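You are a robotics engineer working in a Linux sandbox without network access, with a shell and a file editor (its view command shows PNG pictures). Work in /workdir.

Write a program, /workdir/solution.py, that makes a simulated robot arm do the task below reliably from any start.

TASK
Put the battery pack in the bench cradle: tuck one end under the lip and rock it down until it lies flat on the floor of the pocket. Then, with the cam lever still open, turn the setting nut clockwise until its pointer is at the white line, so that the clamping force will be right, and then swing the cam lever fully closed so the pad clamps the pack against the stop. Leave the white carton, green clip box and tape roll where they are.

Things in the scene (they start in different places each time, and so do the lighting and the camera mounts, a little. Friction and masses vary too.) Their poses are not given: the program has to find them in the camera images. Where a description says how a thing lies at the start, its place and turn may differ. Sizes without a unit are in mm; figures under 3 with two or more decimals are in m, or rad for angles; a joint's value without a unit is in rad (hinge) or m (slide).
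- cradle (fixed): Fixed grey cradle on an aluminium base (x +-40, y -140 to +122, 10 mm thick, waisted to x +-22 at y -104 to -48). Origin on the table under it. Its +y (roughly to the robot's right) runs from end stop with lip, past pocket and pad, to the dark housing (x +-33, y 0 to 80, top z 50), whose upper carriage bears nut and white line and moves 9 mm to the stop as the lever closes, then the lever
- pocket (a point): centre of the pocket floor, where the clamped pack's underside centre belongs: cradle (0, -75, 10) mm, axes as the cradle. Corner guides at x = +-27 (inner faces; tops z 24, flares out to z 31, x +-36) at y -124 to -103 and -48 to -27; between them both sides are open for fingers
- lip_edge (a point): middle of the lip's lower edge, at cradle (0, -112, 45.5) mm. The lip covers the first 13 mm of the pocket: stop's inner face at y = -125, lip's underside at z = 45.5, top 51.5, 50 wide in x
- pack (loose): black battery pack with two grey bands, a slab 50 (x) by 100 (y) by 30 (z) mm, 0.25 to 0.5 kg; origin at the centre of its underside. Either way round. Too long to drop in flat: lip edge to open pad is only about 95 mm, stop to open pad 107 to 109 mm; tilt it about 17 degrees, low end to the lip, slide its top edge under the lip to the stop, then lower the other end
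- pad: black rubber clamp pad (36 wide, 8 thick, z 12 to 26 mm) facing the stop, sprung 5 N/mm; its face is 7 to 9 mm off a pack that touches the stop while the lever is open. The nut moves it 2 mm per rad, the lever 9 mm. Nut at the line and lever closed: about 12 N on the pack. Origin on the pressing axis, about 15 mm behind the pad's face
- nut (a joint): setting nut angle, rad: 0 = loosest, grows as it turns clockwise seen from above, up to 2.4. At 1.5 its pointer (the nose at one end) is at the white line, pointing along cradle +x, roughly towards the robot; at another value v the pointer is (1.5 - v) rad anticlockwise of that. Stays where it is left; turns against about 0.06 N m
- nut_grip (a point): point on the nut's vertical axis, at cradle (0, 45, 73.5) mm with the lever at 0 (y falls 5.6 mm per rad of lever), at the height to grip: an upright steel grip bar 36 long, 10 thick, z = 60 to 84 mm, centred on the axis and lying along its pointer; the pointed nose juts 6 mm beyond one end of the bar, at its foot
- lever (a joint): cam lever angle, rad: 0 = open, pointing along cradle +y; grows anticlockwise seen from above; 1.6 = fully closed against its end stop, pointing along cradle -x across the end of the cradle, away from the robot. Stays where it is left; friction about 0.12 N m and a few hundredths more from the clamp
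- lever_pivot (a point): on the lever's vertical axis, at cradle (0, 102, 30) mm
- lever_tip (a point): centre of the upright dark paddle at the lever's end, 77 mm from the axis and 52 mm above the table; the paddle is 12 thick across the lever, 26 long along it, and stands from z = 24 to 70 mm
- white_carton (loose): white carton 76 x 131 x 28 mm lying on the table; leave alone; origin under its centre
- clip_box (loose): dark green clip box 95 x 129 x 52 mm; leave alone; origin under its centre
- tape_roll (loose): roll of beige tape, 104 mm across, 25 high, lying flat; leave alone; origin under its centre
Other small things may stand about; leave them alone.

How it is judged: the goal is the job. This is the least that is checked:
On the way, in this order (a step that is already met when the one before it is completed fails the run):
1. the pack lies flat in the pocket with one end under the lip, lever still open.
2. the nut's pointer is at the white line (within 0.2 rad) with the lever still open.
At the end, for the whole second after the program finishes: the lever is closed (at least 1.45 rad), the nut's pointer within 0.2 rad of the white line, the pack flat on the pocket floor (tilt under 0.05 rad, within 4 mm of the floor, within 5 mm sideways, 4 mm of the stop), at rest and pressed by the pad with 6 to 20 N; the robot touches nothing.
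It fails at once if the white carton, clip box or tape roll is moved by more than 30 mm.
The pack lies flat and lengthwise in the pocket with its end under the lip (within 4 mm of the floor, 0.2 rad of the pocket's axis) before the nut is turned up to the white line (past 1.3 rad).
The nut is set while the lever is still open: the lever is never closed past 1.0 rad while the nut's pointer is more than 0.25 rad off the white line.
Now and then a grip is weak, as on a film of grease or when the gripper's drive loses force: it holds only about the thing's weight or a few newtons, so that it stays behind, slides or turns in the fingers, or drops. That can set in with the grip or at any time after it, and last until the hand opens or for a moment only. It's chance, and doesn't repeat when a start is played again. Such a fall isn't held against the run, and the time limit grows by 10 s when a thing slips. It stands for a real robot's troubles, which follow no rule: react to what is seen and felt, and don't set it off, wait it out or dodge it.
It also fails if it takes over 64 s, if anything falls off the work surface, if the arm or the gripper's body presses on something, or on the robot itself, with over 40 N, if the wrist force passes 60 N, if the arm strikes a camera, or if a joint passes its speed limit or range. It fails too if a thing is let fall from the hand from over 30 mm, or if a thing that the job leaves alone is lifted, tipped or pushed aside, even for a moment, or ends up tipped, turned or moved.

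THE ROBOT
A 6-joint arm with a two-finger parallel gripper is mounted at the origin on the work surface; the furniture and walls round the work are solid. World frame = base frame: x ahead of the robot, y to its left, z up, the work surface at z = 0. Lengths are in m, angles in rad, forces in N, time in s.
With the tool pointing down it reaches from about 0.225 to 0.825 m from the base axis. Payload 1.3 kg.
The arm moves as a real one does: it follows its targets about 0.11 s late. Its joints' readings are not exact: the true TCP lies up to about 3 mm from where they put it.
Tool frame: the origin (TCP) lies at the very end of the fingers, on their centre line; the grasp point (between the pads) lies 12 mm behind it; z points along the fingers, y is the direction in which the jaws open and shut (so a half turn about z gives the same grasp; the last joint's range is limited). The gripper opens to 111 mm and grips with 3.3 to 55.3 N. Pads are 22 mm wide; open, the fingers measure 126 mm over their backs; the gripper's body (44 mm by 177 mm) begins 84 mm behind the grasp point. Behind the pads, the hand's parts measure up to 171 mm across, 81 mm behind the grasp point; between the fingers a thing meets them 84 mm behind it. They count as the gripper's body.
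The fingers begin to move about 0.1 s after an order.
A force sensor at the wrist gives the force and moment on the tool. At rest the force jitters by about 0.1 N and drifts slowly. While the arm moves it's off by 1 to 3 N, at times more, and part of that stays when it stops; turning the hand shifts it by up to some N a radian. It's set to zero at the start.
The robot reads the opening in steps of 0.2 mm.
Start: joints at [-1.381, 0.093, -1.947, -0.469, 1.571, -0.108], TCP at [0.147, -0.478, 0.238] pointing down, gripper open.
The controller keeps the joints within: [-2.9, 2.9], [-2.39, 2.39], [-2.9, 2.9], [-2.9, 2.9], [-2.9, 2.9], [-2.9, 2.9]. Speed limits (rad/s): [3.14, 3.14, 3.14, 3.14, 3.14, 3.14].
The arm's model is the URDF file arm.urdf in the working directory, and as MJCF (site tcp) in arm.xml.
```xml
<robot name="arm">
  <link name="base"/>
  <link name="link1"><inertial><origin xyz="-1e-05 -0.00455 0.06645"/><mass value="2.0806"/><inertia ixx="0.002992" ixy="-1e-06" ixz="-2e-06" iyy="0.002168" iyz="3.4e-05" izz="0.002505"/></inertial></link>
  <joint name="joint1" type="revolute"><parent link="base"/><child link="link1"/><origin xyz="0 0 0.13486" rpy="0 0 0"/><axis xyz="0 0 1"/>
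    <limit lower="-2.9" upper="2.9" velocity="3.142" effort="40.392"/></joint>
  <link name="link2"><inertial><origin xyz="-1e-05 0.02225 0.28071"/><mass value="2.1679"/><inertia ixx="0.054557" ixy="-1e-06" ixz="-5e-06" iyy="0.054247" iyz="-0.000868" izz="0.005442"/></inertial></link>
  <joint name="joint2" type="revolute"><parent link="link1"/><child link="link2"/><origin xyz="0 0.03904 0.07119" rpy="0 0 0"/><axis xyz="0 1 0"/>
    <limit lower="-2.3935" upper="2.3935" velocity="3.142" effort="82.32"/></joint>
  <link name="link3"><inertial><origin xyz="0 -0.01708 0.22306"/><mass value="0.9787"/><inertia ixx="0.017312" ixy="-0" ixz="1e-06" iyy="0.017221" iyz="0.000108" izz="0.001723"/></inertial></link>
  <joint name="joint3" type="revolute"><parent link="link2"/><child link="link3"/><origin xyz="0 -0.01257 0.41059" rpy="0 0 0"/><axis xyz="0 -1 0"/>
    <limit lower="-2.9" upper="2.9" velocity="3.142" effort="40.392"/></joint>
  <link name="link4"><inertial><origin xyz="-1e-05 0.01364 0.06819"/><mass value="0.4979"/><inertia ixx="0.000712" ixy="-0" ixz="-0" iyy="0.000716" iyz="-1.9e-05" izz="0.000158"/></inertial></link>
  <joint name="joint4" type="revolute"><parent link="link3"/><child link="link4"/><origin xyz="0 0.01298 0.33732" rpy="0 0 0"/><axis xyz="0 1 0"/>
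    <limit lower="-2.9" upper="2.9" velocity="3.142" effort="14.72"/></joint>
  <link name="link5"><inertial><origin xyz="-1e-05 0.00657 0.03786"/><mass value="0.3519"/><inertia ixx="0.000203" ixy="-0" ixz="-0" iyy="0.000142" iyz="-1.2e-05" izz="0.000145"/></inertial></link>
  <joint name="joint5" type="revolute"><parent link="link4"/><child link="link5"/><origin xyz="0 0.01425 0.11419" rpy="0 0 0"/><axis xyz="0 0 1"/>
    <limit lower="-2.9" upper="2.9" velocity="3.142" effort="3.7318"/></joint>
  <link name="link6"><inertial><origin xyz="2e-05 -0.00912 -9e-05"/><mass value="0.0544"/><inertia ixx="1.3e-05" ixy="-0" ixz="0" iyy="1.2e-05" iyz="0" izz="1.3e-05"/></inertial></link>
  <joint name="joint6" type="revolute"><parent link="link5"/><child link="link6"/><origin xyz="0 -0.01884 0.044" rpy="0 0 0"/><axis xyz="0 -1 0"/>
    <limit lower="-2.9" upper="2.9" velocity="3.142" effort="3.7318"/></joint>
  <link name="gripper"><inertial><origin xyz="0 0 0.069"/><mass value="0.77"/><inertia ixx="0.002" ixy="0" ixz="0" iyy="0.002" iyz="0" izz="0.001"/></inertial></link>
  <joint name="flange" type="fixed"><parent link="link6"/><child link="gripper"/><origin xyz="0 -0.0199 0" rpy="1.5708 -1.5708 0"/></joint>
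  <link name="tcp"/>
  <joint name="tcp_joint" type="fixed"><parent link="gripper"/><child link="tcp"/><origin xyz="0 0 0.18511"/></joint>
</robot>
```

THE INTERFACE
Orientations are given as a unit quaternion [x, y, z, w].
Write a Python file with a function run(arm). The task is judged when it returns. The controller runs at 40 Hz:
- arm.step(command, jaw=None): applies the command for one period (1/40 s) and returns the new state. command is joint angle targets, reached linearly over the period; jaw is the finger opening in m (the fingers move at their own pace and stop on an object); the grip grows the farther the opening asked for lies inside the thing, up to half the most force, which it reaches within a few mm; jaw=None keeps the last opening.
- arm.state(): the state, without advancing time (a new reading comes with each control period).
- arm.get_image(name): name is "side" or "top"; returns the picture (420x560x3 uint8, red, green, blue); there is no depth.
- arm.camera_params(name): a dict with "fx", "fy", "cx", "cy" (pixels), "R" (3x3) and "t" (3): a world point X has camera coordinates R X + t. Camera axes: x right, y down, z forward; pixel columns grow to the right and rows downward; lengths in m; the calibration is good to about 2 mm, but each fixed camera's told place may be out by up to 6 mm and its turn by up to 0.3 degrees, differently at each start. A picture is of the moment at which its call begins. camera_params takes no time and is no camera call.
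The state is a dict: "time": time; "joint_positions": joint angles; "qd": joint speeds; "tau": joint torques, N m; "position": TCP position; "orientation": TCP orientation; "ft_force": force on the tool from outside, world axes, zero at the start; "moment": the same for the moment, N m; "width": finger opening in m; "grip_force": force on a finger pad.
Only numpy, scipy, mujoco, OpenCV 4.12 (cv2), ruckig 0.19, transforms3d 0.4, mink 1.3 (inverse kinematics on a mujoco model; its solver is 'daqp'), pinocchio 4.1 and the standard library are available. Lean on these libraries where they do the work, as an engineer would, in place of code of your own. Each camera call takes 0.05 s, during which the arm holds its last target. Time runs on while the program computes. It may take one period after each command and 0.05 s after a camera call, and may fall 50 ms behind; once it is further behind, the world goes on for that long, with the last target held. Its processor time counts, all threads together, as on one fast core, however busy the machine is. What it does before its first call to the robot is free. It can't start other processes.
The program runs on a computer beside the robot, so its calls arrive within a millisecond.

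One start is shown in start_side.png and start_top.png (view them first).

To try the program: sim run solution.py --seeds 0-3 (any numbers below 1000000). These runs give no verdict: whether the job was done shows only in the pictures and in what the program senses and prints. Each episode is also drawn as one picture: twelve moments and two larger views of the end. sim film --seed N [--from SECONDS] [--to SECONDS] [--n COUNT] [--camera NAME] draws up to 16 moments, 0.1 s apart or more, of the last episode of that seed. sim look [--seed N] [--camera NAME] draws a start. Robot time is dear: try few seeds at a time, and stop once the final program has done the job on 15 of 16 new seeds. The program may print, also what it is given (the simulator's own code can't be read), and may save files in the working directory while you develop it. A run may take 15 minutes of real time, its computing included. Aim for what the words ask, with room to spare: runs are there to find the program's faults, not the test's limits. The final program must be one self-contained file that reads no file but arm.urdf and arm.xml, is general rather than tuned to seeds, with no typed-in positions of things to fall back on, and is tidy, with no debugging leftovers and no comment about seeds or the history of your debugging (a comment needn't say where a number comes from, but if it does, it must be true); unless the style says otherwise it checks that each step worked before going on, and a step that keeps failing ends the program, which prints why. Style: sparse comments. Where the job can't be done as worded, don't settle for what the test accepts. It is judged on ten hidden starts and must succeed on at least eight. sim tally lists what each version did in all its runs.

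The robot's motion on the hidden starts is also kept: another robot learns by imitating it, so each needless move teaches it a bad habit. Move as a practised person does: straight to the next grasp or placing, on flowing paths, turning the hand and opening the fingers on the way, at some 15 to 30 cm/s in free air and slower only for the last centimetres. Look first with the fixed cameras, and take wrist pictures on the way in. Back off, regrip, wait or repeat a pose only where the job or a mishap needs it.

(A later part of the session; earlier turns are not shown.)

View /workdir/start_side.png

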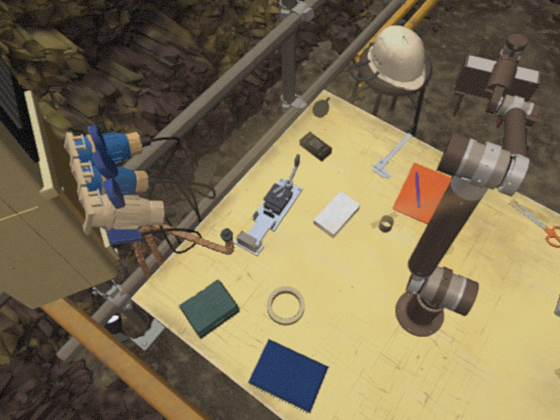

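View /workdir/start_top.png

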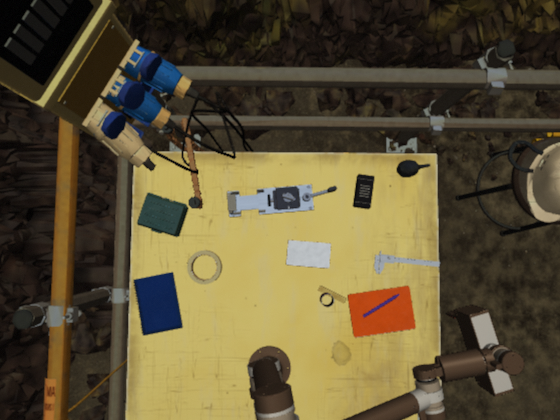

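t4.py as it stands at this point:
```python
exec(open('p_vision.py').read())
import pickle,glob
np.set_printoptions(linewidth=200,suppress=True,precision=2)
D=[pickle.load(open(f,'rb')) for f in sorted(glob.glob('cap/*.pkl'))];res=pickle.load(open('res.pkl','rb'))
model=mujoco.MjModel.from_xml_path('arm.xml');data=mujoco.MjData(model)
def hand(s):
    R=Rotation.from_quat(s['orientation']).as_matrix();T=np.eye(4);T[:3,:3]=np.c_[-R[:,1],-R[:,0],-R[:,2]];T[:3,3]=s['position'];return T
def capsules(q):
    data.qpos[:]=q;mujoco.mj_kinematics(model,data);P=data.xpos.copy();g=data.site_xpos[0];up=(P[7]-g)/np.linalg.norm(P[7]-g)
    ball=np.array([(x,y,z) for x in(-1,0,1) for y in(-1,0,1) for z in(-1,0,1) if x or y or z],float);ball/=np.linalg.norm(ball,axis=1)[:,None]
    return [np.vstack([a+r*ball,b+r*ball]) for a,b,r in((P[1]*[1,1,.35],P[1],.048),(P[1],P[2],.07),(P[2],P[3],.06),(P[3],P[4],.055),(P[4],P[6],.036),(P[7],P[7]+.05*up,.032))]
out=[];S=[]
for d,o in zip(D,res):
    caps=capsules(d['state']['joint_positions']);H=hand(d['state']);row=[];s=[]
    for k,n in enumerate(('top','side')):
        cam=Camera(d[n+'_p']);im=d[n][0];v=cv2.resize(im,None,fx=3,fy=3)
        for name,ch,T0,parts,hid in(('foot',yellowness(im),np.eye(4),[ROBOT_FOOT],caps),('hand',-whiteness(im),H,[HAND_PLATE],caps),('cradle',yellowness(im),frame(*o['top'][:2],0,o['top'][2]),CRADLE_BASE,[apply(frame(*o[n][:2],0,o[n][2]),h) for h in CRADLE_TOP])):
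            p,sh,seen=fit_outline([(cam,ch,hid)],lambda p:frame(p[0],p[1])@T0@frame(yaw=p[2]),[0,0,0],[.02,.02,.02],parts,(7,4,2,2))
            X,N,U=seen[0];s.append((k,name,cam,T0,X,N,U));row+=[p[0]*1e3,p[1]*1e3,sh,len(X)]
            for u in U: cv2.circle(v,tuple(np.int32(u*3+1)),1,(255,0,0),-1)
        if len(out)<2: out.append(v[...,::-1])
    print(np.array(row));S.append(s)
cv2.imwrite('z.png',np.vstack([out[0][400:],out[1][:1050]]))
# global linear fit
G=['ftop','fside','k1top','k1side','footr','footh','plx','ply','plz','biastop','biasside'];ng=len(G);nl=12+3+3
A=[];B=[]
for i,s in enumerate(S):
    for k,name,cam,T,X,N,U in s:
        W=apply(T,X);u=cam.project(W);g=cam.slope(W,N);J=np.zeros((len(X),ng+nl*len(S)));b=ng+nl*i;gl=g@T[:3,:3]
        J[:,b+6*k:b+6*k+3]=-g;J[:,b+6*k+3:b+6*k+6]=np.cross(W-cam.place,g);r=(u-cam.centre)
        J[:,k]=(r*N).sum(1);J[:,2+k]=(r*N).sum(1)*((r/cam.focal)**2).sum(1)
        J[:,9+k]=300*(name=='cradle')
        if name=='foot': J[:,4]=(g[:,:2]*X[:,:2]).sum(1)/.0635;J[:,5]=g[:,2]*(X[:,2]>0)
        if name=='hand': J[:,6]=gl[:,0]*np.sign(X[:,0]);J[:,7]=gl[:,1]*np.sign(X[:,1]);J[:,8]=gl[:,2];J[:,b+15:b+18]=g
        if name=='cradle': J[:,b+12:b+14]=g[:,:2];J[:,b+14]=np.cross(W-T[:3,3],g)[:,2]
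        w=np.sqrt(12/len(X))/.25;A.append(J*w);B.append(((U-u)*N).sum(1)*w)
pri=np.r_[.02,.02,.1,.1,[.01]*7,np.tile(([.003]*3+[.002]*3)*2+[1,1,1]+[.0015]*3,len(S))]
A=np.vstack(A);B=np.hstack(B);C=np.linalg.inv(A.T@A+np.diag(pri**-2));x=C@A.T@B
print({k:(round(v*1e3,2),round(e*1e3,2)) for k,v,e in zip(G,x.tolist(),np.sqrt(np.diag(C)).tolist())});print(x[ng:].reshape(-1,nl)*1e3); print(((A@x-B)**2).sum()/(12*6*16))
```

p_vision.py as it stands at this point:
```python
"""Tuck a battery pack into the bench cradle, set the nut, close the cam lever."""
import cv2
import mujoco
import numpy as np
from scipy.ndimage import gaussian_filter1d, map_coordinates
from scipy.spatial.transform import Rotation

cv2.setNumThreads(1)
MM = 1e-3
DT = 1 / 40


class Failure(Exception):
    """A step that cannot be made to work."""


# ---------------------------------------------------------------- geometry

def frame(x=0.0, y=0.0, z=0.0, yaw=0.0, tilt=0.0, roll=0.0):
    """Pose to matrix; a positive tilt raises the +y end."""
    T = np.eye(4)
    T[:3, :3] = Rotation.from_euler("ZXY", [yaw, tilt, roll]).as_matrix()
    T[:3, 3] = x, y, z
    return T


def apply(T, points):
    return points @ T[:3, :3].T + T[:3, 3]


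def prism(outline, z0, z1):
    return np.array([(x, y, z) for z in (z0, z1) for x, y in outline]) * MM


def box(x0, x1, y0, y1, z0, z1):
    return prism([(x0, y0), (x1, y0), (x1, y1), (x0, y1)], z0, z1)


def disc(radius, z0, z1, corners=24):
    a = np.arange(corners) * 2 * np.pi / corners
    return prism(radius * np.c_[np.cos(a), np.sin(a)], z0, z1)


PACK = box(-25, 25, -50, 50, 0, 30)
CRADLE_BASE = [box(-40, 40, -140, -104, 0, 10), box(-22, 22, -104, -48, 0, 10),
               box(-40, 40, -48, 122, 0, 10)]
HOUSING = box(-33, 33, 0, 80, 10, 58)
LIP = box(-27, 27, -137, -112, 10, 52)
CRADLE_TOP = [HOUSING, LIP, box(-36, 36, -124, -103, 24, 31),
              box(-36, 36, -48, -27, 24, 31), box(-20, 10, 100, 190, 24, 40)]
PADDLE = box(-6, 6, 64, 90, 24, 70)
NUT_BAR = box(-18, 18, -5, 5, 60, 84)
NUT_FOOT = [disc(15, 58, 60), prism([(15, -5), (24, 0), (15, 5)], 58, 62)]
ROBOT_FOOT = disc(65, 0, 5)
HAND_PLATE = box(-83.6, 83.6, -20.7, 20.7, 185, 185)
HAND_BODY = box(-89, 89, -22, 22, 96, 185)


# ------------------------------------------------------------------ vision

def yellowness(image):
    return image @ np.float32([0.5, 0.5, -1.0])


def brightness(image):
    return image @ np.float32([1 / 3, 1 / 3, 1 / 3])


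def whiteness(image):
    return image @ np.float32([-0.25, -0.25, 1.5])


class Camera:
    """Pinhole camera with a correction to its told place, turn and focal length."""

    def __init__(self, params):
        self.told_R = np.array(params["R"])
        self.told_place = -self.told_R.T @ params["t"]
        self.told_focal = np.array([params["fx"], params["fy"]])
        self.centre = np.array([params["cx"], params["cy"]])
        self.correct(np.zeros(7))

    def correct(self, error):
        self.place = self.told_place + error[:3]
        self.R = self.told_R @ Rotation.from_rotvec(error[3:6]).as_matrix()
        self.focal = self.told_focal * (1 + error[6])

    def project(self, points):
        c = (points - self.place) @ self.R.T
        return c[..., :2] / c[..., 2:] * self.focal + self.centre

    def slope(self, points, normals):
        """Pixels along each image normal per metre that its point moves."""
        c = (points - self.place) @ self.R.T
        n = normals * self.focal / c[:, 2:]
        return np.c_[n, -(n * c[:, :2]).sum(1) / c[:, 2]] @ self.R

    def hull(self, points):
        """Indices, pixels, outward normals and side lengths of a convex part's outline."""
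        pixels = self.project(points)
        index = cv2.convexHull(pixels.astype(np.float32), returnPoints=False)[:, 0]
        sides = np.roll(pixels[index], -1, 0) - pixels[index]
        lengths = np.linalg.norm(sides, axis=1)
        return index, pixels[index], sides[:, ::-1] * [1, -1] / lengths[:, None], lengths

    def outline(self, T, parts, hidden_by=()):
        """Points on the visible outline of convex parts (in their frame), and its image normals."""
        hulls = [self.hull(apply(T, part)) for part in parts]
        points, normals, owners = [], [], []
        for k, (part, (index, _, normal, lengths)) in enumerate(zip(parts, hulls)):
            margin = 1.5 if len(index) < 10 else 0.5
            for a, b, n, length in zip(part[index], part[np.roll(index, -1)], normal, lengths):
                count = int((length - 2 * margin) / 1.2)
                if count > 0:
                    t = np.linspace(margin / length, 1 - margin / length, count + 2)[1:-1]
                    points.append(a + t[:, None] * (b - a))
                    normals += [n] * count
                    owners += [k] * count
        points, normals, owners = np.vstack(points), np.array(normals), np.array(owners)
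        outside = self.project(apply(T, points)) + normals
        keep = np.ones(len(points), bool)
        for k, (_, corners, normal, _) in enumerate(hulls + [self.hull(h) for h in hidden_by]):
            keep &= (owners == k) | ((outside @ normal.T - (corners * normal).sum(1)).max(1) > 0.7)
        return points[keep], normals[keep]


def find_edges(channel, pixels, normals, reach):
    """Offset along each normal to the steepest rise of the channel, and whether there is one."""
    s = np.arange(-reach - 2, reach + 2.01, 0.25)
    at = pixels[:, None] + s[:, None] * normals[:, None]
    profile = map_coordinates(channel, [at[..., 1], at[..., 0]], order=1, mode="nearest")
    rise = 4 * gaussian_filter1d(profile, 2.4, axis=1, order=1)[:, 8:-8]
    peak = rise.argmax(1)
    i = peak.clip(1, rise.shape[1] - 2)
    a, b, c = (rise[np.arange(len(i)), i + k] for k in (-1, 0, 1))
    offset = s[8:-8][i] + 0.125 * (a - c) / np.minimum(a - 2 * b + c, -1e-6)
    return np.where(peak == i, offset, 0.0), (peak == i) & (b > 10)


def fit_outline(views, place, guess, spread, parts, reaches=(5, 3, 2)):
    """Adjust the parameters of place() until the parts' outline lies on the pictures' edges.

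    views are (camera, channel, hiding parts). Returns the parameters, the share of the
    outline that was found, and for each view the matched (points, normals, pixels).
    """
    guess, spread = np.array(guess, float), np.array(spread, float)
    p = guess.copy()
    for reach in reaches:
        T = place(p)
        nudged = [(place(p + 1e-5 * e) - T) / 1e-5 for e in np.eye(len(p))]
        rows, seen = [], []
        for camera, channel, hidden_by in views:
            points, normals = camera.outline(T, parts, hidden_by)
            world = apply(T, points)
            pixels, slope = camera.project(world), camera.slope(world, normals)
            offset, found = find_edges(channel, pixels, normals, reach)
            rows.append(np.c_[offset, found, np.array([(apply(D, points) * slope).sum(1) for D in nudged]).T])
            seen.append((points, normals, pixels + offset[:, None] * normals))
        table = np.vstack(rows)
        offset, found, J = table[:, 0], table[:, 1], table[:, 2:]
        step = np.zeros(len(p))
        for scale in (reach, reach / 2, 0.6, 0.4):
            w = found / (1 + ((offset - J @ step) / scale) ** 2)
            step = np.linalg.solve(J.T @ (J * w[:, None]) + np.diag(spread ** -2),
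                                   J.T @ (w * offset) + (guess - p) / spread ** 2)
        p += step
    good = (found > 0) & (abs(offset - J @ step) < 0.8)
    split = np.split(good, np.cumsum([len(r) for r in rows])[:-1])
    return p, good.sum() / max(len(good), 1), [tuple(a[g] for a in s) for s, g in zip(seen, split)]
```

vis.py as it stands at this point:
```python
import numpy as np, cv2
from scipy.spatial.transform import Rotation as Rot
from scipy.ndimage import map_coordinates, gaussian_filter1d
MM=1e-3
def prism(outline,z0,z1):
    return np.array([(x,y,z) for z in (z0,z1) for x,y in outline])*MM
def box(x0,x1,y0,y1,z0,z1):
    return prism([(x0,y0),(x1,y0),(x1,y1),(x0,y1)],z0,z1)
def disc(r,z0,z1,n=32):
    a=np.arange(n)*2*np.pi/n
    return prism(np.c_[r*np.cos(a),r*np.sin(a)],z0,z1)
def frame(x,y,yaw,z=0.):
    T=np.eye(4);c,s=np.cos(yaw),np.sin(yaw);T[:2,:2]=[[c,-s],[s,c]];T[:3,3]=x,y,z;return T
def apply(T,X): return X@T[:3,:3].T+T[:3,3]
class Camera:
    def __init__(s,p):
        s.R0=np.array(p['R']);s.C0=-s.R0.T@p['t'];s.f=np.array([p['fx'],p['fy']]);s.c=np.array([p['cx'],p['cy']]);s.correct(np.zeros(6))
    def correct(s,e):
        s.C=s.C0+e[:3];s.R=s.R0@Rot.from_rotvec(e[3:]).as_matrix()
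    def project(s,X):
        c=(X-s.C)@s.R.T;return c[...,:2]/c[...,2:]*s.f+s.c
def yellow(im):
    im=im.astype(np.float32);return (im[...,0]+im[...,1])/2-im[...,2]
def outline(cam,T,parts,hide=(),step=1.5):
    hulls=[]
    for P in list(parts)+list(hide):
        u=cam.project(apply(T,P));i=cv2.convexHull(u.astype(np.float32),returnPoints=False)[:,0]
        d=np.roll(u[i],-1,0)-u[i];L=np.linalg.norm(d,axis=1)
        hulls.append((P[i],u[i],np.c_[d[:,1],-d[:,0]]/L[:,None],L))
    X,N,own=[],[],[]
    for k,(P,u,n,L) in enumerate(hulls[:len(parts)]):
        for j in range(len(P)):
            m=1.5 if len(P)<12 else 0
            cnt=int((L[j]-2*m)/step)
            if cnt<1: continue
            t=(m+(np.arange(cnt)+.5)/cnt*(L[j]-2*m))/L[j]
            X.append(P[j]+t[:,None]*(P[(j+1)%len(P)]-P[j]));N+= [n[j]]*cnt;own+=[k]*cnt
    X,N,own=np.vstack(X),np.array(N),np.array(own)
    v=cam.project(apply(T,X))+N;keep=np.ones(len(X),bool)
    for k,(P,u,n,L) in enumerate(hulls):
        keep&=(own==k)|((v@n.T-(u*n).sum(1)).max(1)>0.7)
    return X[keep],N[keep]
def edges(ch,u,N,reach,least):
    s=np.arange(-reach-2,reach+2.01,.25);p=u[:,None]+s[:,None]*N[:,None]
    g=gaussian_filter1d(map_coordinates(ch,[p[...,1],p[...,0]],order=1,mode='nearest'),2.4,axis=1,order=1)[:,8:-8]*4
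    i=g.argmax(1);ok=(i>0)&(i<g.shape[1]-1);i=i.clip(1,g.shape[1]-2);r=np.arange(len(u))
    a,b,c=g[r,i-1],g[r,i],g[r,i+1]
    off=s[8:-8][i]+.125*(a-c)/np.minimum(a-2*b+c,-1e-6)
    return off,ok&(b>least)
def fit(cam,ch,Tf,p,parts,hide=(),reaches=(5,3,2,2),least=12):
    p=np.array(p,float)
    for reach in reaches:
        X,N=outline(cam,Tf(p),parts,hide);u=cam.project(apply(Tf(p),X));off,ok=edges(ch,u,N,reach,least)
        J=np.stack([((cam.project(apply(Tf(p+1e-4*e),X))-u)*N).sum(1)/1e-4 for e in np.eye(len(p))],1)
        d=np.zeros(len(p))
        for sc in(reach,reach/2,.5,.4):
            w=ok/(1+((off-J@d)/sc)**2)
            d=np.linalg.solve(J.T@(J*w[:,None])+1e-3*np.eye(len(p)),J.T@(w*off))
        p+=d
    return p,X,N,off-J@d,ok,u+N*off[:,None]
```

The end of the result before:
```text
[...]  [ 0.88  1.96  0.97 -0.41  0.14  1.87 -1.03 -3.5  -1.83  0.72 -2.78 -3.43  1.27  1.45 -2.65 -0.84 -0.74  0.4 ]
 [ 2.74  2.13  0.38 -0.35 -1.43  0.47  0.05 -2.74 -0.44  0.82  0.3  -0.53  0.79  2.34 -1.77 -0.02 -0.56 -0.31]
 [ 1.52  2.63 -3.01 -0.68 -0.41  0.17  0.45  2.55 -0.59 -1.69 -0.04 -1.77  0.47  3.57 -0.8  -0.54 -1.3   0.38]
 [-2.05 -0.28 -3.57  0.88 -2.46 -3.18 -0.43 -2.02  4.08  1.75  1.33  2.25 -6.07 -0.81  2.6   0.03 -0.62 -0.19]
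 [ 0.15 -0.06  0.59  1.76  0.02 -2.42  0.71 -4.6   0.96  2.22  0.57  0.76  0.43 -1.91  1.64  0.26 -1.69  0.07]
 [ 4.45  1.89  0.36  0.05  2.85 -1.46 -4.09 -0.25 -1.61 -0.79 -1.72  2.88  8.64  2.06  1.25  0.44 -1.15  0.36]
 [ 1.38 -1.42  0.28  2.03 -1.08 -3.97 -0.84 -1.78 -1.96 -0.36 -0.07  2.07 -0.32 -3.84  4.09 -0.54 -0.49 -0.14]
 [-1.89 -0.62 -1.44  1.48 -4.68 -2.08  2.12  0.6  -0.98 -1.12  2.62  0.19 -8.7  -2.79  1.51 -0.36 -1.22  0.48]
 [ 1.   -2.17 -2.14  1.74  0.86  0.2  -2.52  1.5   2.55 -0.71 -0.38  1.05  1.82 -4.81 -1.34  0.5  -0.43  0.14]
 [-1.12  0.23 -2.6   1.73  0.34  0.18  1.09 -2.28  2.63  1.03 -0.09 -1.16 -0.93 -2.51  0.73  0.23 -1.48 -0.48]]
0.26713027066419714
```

```bash
cd /workdir; python - <<'E'
s=open('p_vision.py').read()
s=s.replace('''told place, turn and focal length."""''','''told place and turn."""''')
s=s.replace('self.told_focal = np','self.focal = np').replace('np.zeros(7)','np.zeros(6)').replace('error[3:6]','error[3:]').replace('        self.focal = self.told_focal * (1 + error[6])\n','')
s=s.replace('box(-83.6, 83.6, -20.7, 20.7, 185, 185)','box(-83.3, 83.3, -20.6, 20.6, 185, 185)')
open('p_vision.py','w').write(s)
E
cat > p_scene.py <<'E'


def table_view(camera, image, height, cell):
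    """The picture resampled on a level grid over the arm's reach, and the grid's axes."""
    xs, ys = np.arange(0.15, 0.75, cell), np.arange(-0.55, 0.45, cell)
    grid = np.stack(np.broadcast_arrays(xs[:, None], ys, height), -1)
    pixels = camera.project(grid).astype(np.float32)
    return cv2.remap(image, pixels[..., 0], pixels[..., 1], cv2.INTER_LINEAR), xs, ys


def table_classes(view):
    """Masks of bare table, of light grey things and of dark colourless things."""
    yellow, bright = yellowness(view), brightness(view)
    table = yellow > 0.5 * np.median(yellow)
    dark = ~table & (bright < 0.6 * np.median(bright))
    return table, ~table & ~dark, dark


def best_match(masks, xs, ys, layers, yaws):
    """Best (score, x, y, yaw) of a flat template, given as (part, weight per mask) layers."""
    cell = xs[1] - xs[0]
    half = int(max(np.linalg.norm(part[:, :2], axis=1).max() for part, _ in layers) / cell) + 1
    padded = cv2.copyMakeBorder(np.dstack(masks).astype(np.float32), *[half] * 4, cv2.BORDER_CONSTANT)
    matches = []
    for yaw in yaws:
        template = np.zeros((2 * half + 1, 2 * half + 1, len(masks)), np.float32)
        for part, weights in layers:
            corners = apply(frame(yaw=yaw), part[:4])[:, 1::-1] / cell + half
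            cv2.fillConvexPoly(template, np.round(corners * 16).astype(np.int32), weights, shift=4)
        scores = cv2.matchTemplate(padded, template, cv2.TM_CCORR) / template.clip(0).sum()
        _, score, _, (j, i) = cv2.minMaxLoc(scores)
        matches.append((score, xs[i], ys[j], yaw))
    return max(matches)


class Scene:
    """Where the cradle and pack are, in the frame of the arm's own position readings.

    Outlines of the robot's foot and hand, the cradle and the pack go into one least-squares
    problem, which also solves for the errors in the cameras' mounts and the joint readings.
    """

    CRADLE, PACK, JOINTS = slice(12, 15), slice(15, 18), slice(18, 24)
    SPREAD = np.array(([0.003] * 3 + [0.002] * 3) * 2 + [10.0] * 6 + [0.0015] * 3 + [0.003] * 3)

    def __init__(self, arm, robot):
        self.arm, self.robot = arm, robot
        self.cameras = {name: Camera(arm.camera_params(name)) for name in ("top", "side")}
        self.x = np.zeros(24)
        self.sightings = []
        self.images, self.joints = {}, {}

    def look(self, names=("side", "top")):
        for name in names:
            self.joints[name] = self.arm.state()["joint_positions"]
            self.images[name] = self.arm.get_image(name)

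    def placed(self, block):
        x, y, yaw = self.x[block]
        return frame(x, y, 0.0, yaw)

    def hand(self, joints):
        return self.robot.hand_frame(joints + self.x[self.JOINTS])

    def arm_parts(self, name):
        return self.robot.links(self.joints[name] + self.x[self.JOINTS])

    def reading_error(self):
        """True minus read position of the hand, where it is now."""
        return (self.hand(self.robot.q) - self.robot.hand_frame(self.robot.q))[:3, 3]

    def sight(self, kind, name, T, parts, channel, hidden_by, reaches):
        view = (self.cameras[name], channel, hidden_by)
        _, share, [seen] = fit_outline([view], lambda p: frame(p[0], p[1]) @ T @ frame(yaw=p[2]),
                                       [0, 0, 0], [0.02, 0.02, 0.2], parts, reaches)
        if share > 0.5 and len(seen[0]) >= 15:
            self.sightings.append((kind, name, self.joints[name], *seen))
            return True
        return False

    def sight_hand(self, reaches):
        for name, image in self.images.items():
            self.sight("hand", name, self.hand(self.joints[name]), [HAND_PLATE],
                       -whiteness(image), self.arm_parts(name), reaches)

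    def solve(self):
        free = np.ones(24)
        free[self.CRADLE] = free[self.PACK] = 0
        for scale in (5.0, 0.5):
            normal, rhs = np.diag(self.SPREAD ** -2), -free * self.x / self.SPREAD ** 2
            for kind, name, joints, points, normals, pixels in self.sightings:
                camera, k = self.cameras[name], 6 * (name == "side")
                block = {"cradle": self.CRADLE, "pack": self.PACK}.get(kind)
                T = self.placed(block) if block else self.hand(joints) if kind == "hand" else np.eye(4)
                world = apply(T, points)
                slope = camera.slope(world, normals)
                turn = np.cross(world - T[:3, 3], slope)
                J = np.zeros((len(world), 24))
                J[:, k:k + 6] = np.c_[-slope, np.cross(world - camera.place, slope)]
                if block:
                    J[:, block] = np.c_[slope[:, :2], turn[:, 2]]
                elif kind == "hand":
                    J[:, self.JOINTS] = np.c_[slope, turn] @ self.robot.jacobian()
                miss = ((pixels - camera.project(world)) * normals).sum(1)
                noise = 0.2 if name == "top" else 0.35
                w = 12 / len(miss) / noise ** 2 / (1 + (miss / scale) ** 2)
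                normal += J.T @ (J * w[:, None])
                rhs += J.T @ (w * miss)
            self.x += np.linalg.solve(normal, rhs)
            self.cameras["top"].correct(self.x[:6])
            self.cameras["side"].correct(self.x[6:12])

    def cradle_parts(self):
        return [apply(self.placed(self.CRADLE), part) for part in CRADLE_TOP]

    def find_cradle(self):
        for name, image in self.images.items():
            self.sight("foot", name, np.eye(4), [ROBOT_FOOT], yellowness(image), self.arm_parts(name), (6, 3, 2))
        self.solve()
        self.sight_hand((7, 3, 2))
        self.solve()
        view, xs, ys = table_view(self.cameras["top"], self.images["top"], 0.01, 0.006)
        layers = [(box(-52, 52, -150, 130, 0, 0), (1, 0, 0)),
                  *((part, (0, 1, 0)) for part in CRADLE_BASE), (HOUSING, (0, 0, 1))]
        score, *self.x[self.CRADLE] = best_match(table_classes(view), xs, ys, layers,
                                                 np.pi + np.arange(-0.56, 0.6, 0.07))
        found = [self.sight("cradle", name, self.placed(self.CRADLE), CRADLE_BASE, yellowness(image),
                            self.cradle_parts(), (5, 3, 2, 2)) for name, image in self.images.items()]
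        if score < 0.65 or not any(found):
            raise Failure("the cradle is not in the pictures")
        self.solve()

    def find_pack(self):
        view, xs, ys = table_view(self.cameras["top"], self.images["top"], 0.03, 0.004)
        dark = table_classes(view)[2]
        layers = [(box(-35, 35, -60, 60, 0, 0), (-1,)), (box(-23, 23, -48, 48, 0, 0), (1,))]
        score, *self.x[self.PACK] = best_match([dark], xs, ys, layers, np.arange(0, np.pi, np.pi / 20))
        self.sightings = [s for s in self.sightings if s[0] != "pack"]
        found = [self.sight("pack", name, self.placed(self.PACK), [PACK], brightness(image),
                            self.cradle_parts(), (4, 3, 2)) for name, image in self.images.items()]
        if not any(found):
            raise Failure("the pack is not in the pictures")
        self.solve()
        return score

    def lever_angle(self):
        camera, channel = self.cameras["top"], brightness(self.images["top"])
        cradle = self.placed(self.CRADLE)

        def place(p):
            return cradle @ frame(y=0.102, yaw=p[0])

        angles = np.arange(0, 1.6, 0.04)
        spine = np.array([(0, y, 0.07) for y in (0.068, 0.077, 0.086)])
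        pixels = np.array([camera.project(apply(place([a]), spine)) for a in angles])
        darkness = map_coordinates(channel, [pixels[..., 1], pixels[..., 0]], order=1).mean(1)
        guess = angles[np.argmax(darkness < darkness.min() + 0.25 * np.ptp(darkness))]
        return fit_outline([(camera, channel, [])], place, [guess], [0.3], [PADDLE], (3, 2))[0][0]

    def nut_setting(self, lever, names, settings):
        """The setting whose flat-shaded drawing best explains the pictures of the nut."""
        axis = self.placed(self.CRADLE) @ frame(y=0.045 - 0.0056 * lever)
        cost = np.zeros(len(settings))
        for name in names:
            camera = self.cameras[name]
            corner = np.round(camera.project(apply(axis, np.array([0, 0, 0.068])))).astype(int) - 13

            def fill(canvas, points, label):
                pixels = (camera.project(points) - corner + 0.5) * 3 - 0.5
                cv2.fillConvexPoly(canvas, cv2.convexHull(np.round(pixels * 16).astype(np.int32)), label, shift=4)

            region = np.zeros((78, 78), np.uint8)
            fill(region, apply(axis, disc(22, 58, 60)), 1)
            region = region[1::3, 1::3] > 0
            seen = brightness(self.images[name][corner[1]:corner[1] + 26, corner[0]:corner[0] + 26])[region]
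            for k, setting in enumerate(settings):
                T = axis @ frame(yaw=1.5 - setting)
                bar, labels = apply(T, NUT_BAR), np.zeros((78, 78), np.uint8)
                for part in NUT_FOOT:
                    fill(labels, apply(T, part), 1)
                fill(labels, bar, 2)
                fill(labels, bar[4:], 3)
                layers = cv2.resize(np.eye(4, dtype=np.float32)[labels], (26, 26), interpolation=cv2.INTER_AREA)
                A = cv2.GaussianBlur(layers, (5, 5), 0.6)[region]
                shades = np.linalg.solve(A.T @ A + 1e-3 * np.eye(4), A.T @ seen)
                cost[k] += np.log(np.mean((A @ shades - seen) ** 2))
        return settings[cost.argmin()]
E
cat > p_robot.py <<'E'


# ------------------------------------------------------------------ motion

class Robot:
    """Cartesian control. A pose is (x, y, z, yaw, tilt) of the hand frame, whose origin is
    the TCP, with z up the hand and x along the jaws."""

    TOOL_TO_HAND = np.array([[0.0, -1, 0], [-1, 0, 0], [0, 0, -1]])
    BALL = np.array([v / np.linalg.norm(v) for v in np.mgrid[-1:2, -1:2, -1:2].reshape(3, -1).T if v.any()])

    def __init__(self, arm):
        self.arm = arm
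        self.model = mujoco.MjModel.from_xml_path("arm.xml")
        self.data = mujoco.MjData(self.model)
        self.state = arm.state()
        self.q = np.array(self.state["joint_positions"])
        self.pose = self.read_pose(self.q[0] + np.pi / 2 - self.q[5])

    def hand_frame(self, joints):
        self.data.qpos[:] = joints
        mujoco.mj_kinematics(self.model, self.data)
        T = np.eye(4)
        T[:3, :3] = self.data.site_xmat[0].reshape(3, 3) @ self.TOOL_TO_HAND
        T[:3, 3] = self.data.site_xpos[0]
        return T

    def jacobian(self):
        """At the joints last given to hand_frame."""
        J = np.zeros((6, 6))
        mujoco.mj_comPos(self.model, self.data)
        mujoco.mj_jacSite(self.model, self.data, J[:3], J[3:], 0)
        return J

    def links(self, joints):
        """Convex stand-ins for the links, to tell what they hide from a camera."""
        up = self.hand_frame(joints)[:3, 2]
        P = self.data.xpos
        capsules = [(P[1] * [1, 1, 0.35], P[1], 0.048), (P[1], P[2], 0.07), (P[2], P[3], 0.06),
                    (P[3], P[4], 0.055), (P[4], P[6], 0.036), (P[7] + 0.02 * up, P[7] + 0.05 * up, 0.032)]
        return [np.vstack([a + r * self.BALL, b + r * self.BALL]) for a, b, r in capsules]

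    def read_pose(self, near_yaw):
        return as_pose(self.hand_frame(self.state["joint_positions"]), near_yaw)

    def send(self, pose, jaw=None):
        goal, q = frame(*pose), self.q.copy()
        for _ in range(3):
            T = self.hand_frame(q)
            error = np.r_[goal[:3, 3] - T[:3, 3], Rotation.from_matrix(goal[:3, :3] @ T[:3, :3].T).as_rotvec()]
            J = self.jacobian()
            q += np.linalg.solve(J.T @ J + 1e-6 * np.eye(6), J.T @ error)
        self.q = self.q + (q - self.q) / max(1.0, abs(q - self.q).max() / (2.7 * DT))
        self.pose = np.array(pose)
        self.state = self.arm.step(self.q, jaw)

    def hold(self, seconds, jaw=None):
        for _ in range(round(seconds / DT)):
            self.send(self.pose, jaw)

    def path(self, *legs):
        """Poses, one a period, of overlapping minimum-jerk legs (goal, start time, duration)."""
        t = np.arange(1, np.ceil(max(start + span for _, start, span in legs) / DT) + 1) * DT
        poses, last = np.tile(self.pose, (len(t), 1)), self.pose
        for goal, start, span in legs:
            poses += np.outer(ease((t - start) / span), goal - last)
            last = goal
        return poses

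    def move(self, *legs, jaw=None):
        for pose in self.path(*legs):
            self.send(pose, jaw)


def ease(s):
    s = np.clip(s, 0, 1)
    return s ** 3 * (10 - 15 * s + 6 * s * s)


def as_pose(T, near_yaw):
    yaw, tilt, _ = Rotation.from_matrix(T[:3, :3]).as_euler("ZXY")
    return np.r_[T[:3, 3], near_yaw + (yaw - near_yaw + np.pi) % (2 * np.pi) - np.pi, tilt]


def travel_time(a, b):
    return max(0.5, 0.3 + np.linalg.norm((b - a)[:3]) / 0.26, 0.3 + abs(b[3] - a[3]) / 1.5)
E
cat > t5.py <<'E'
exec(''.join(open(f'p_{n}.py').read() for n in('vision','scene','robot')))
import pickle,glob,time
np.set_printoptions(linewidth=200,suppress=True,precision=3)
D=[pickle.load(open(f,'rb')) for f in sorted(glob.glob('cap/*.pkl'))]
class A:
    def __init__(s,d):s.d=d
    def state(s):return s.d['state']
    def get_image(s,n):return s.d[n][0]
    def camera_params(s,n):return s.d[n+'_p']
out=[]
for d in D:
    a=A(d);r=Robot(a);s=Scene(a,r);s.look();t=[time.time()];s.find_cradle();t+=[time.time()];sc=s.find_pack();t+=[time.time()];l=s.lever_angle()
    n=[s.nut_setting(l,nm,np.arange(-.3,2.8,.05)) for nm in(['top'],['side'],['top','side'])];t+=[time.time()]
    print(s.x[12:18],round(sc,2),round(l,2),np.array(n),np.diff(t),len(s.sightings),s.x[18:]*1e3)
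    X,Y=np.meshgrid(np.arange(-.04,.04,.0005),np.arange(.0,.2,.0005),indexing='ij');u=s.cameras['top'].project(apply(s.placed(s.CRADLE),np.stack([X,Y,X*0+.07],-1))).astype(np.float32)
    v=cv2.remap(d['top'][0],u[...,0],u[...,1],cv2.INTER_CUBIC)[...,::-1].copy();b=1.5-n[2]
    cv2.circle(v,(int(90+56*np.sin(b)),int(80+56*np.cos(b))),2,(0,0,255));cv2.circle(v,(int(204+154*np.cos(l)),int(80-154*np.sin(l))),2,(0,0,255));out.append(v)
cv2.imwrite('z.png',np.vstack([np.hstack(out[i:i+4]) for i in range(0,16,4)]))
E
OMP_NUM_THREADS=1 python t5.py
```

View /workdir/z.png

```text
[ 0.456 -0.026  2.948  0.568 -0.162  1.61 ] 0.94 0.03 [0.25 0.15 0.25] [0.327 0.099 0.241] 8 [-0.818  0.794  1.664 -1.243  1.305  1.27 ]
[ 0.556 -0.15   3.323  0.442 -0.369  0.862] 0.89 0.06 [0.7 0.6 0.7] [0.321 0.094 0.236] 8 [-1.196  0.983  1.463 -1.058  1.195  0.098]
[ 0.605 -0.056  3.175  0.483 -0.262  1.236] 0.87 0.2 [0.25 0.15 0.2 ] [0.26  0.07  0.194] 8 [-0.964  0.395  2.197 -2.294  0.431  0.963]
[ 0.581 -0.157  2.975  0.441 -0.21   2.12 ] 0.87 0.18 [0.6  0.65 0.65] [0.244 0.065 0.198] 8 [-1.191  0.484  0.696 -0.361  1.084  1.244]
[ 0.582 -0.03   2.981  0.435 -0.245  0.391] 0.91 0.1 [0.45 0.35 0.4 ] [0.288 0.062 0.144] 8 [-1.087  1.38   1.663 -1.137  1.273  1.115]
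[ 0.464  0.045  3.055  0.516 -0.23  -0.009] 0.89 0.05 [0.55 0.55 0.55] [0.291 0.066 0.182] 8 [-1.921  0.577  0.955 -0.836  0.362  0.71 ]
[ 0.548 -0.012  3.094  0.441 -0.278  1.893] 0.83 0.02 [0.6 0.6 0.6] [0.25  0.057 0.177] 8 [-1.44   0.152  1.584 -1.683  0.627  0.49 ]
[ 0.575 -0.049  3.037  0.423 -0.178  1.244] 0.89 0.03 [0.35 0.3  0.35] [0.264 0.066 0.178] 8 [-0.449  0.39   1.2   -1.276  1.689  0.033]
[ 0.583 -0.108  3.259  0.425 -0.291  2.76 ] 0.86 0.02 [0.8 0.7 0.8] [0.253 0.061 0.198] 8 [-1.33   0.286  2.3   -2.236  0.957  0.758]
[ 0.579 -0.041  3.255  0.496 -0.263 -0.073] 0.85 0.15 [0.4  0.25 0.35] [0.33  0.084 0.232] 8 [-0.534  0.341  1.704 -1.689  0.724  1.284]
[ 0.56  -0.083  3.001  0.481 -0.422  1.78 ] 0.88 0.17 [0.35 0.25 0.35] [0.345 0.063 0.179] 8 [-0.651  0.988  2.494 -2.23   1.794  1.504]
[ 0.475 -0.126  2.954  0.523 -0.343  3.05 ] 0.9 0.04 [0.8  0.85 0.85] [0.317 0.073 0.19 ] 8 [ 0.023  0.608  2.327 -2.041  1.1    0.498]
[ 0.474  0.023  3.014  0.503 -0.292  1.562] 0.98 0.18 [0.6  0.55 0.6 ] [0.279 0.064 0.183] 8 [-1.129  0.348  1.042 -1.004  1.411  1.016]
[ 0.597 -0.042  3.048  0.447 -0.161  0.567] 0.79 0.15 [0.3 0.2 0.3] [0.206 0.076 0.151] 8 [-1.276  0.651  1.769 -1.524  1.116  0.168]
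[ 0.585 -0.003  3.29   0.546 -0.244  0.219] 0.9 0.17 [0.45 0.4  0.5 ] [0.239 0.058 0.199] 8 [ 0.462  0.532  1.348 -1.436  1.1    0.166]
Traceback (most recent call last):
  File "/workdir/t5.py", line 12, in <module>
    a=A(d);r=Robot(a);s=Scene(a,r);s.look();t=[time.time()];s.find_cradle();t+=[time.time()];sc=s.find_pack();t+=[time.time()];l=s.lever_angle()
                                                                                                ~~~~~~~~~~~^^
  File "<string>", line 310, in find_pack
Failure: the pack is not in the pictures
```

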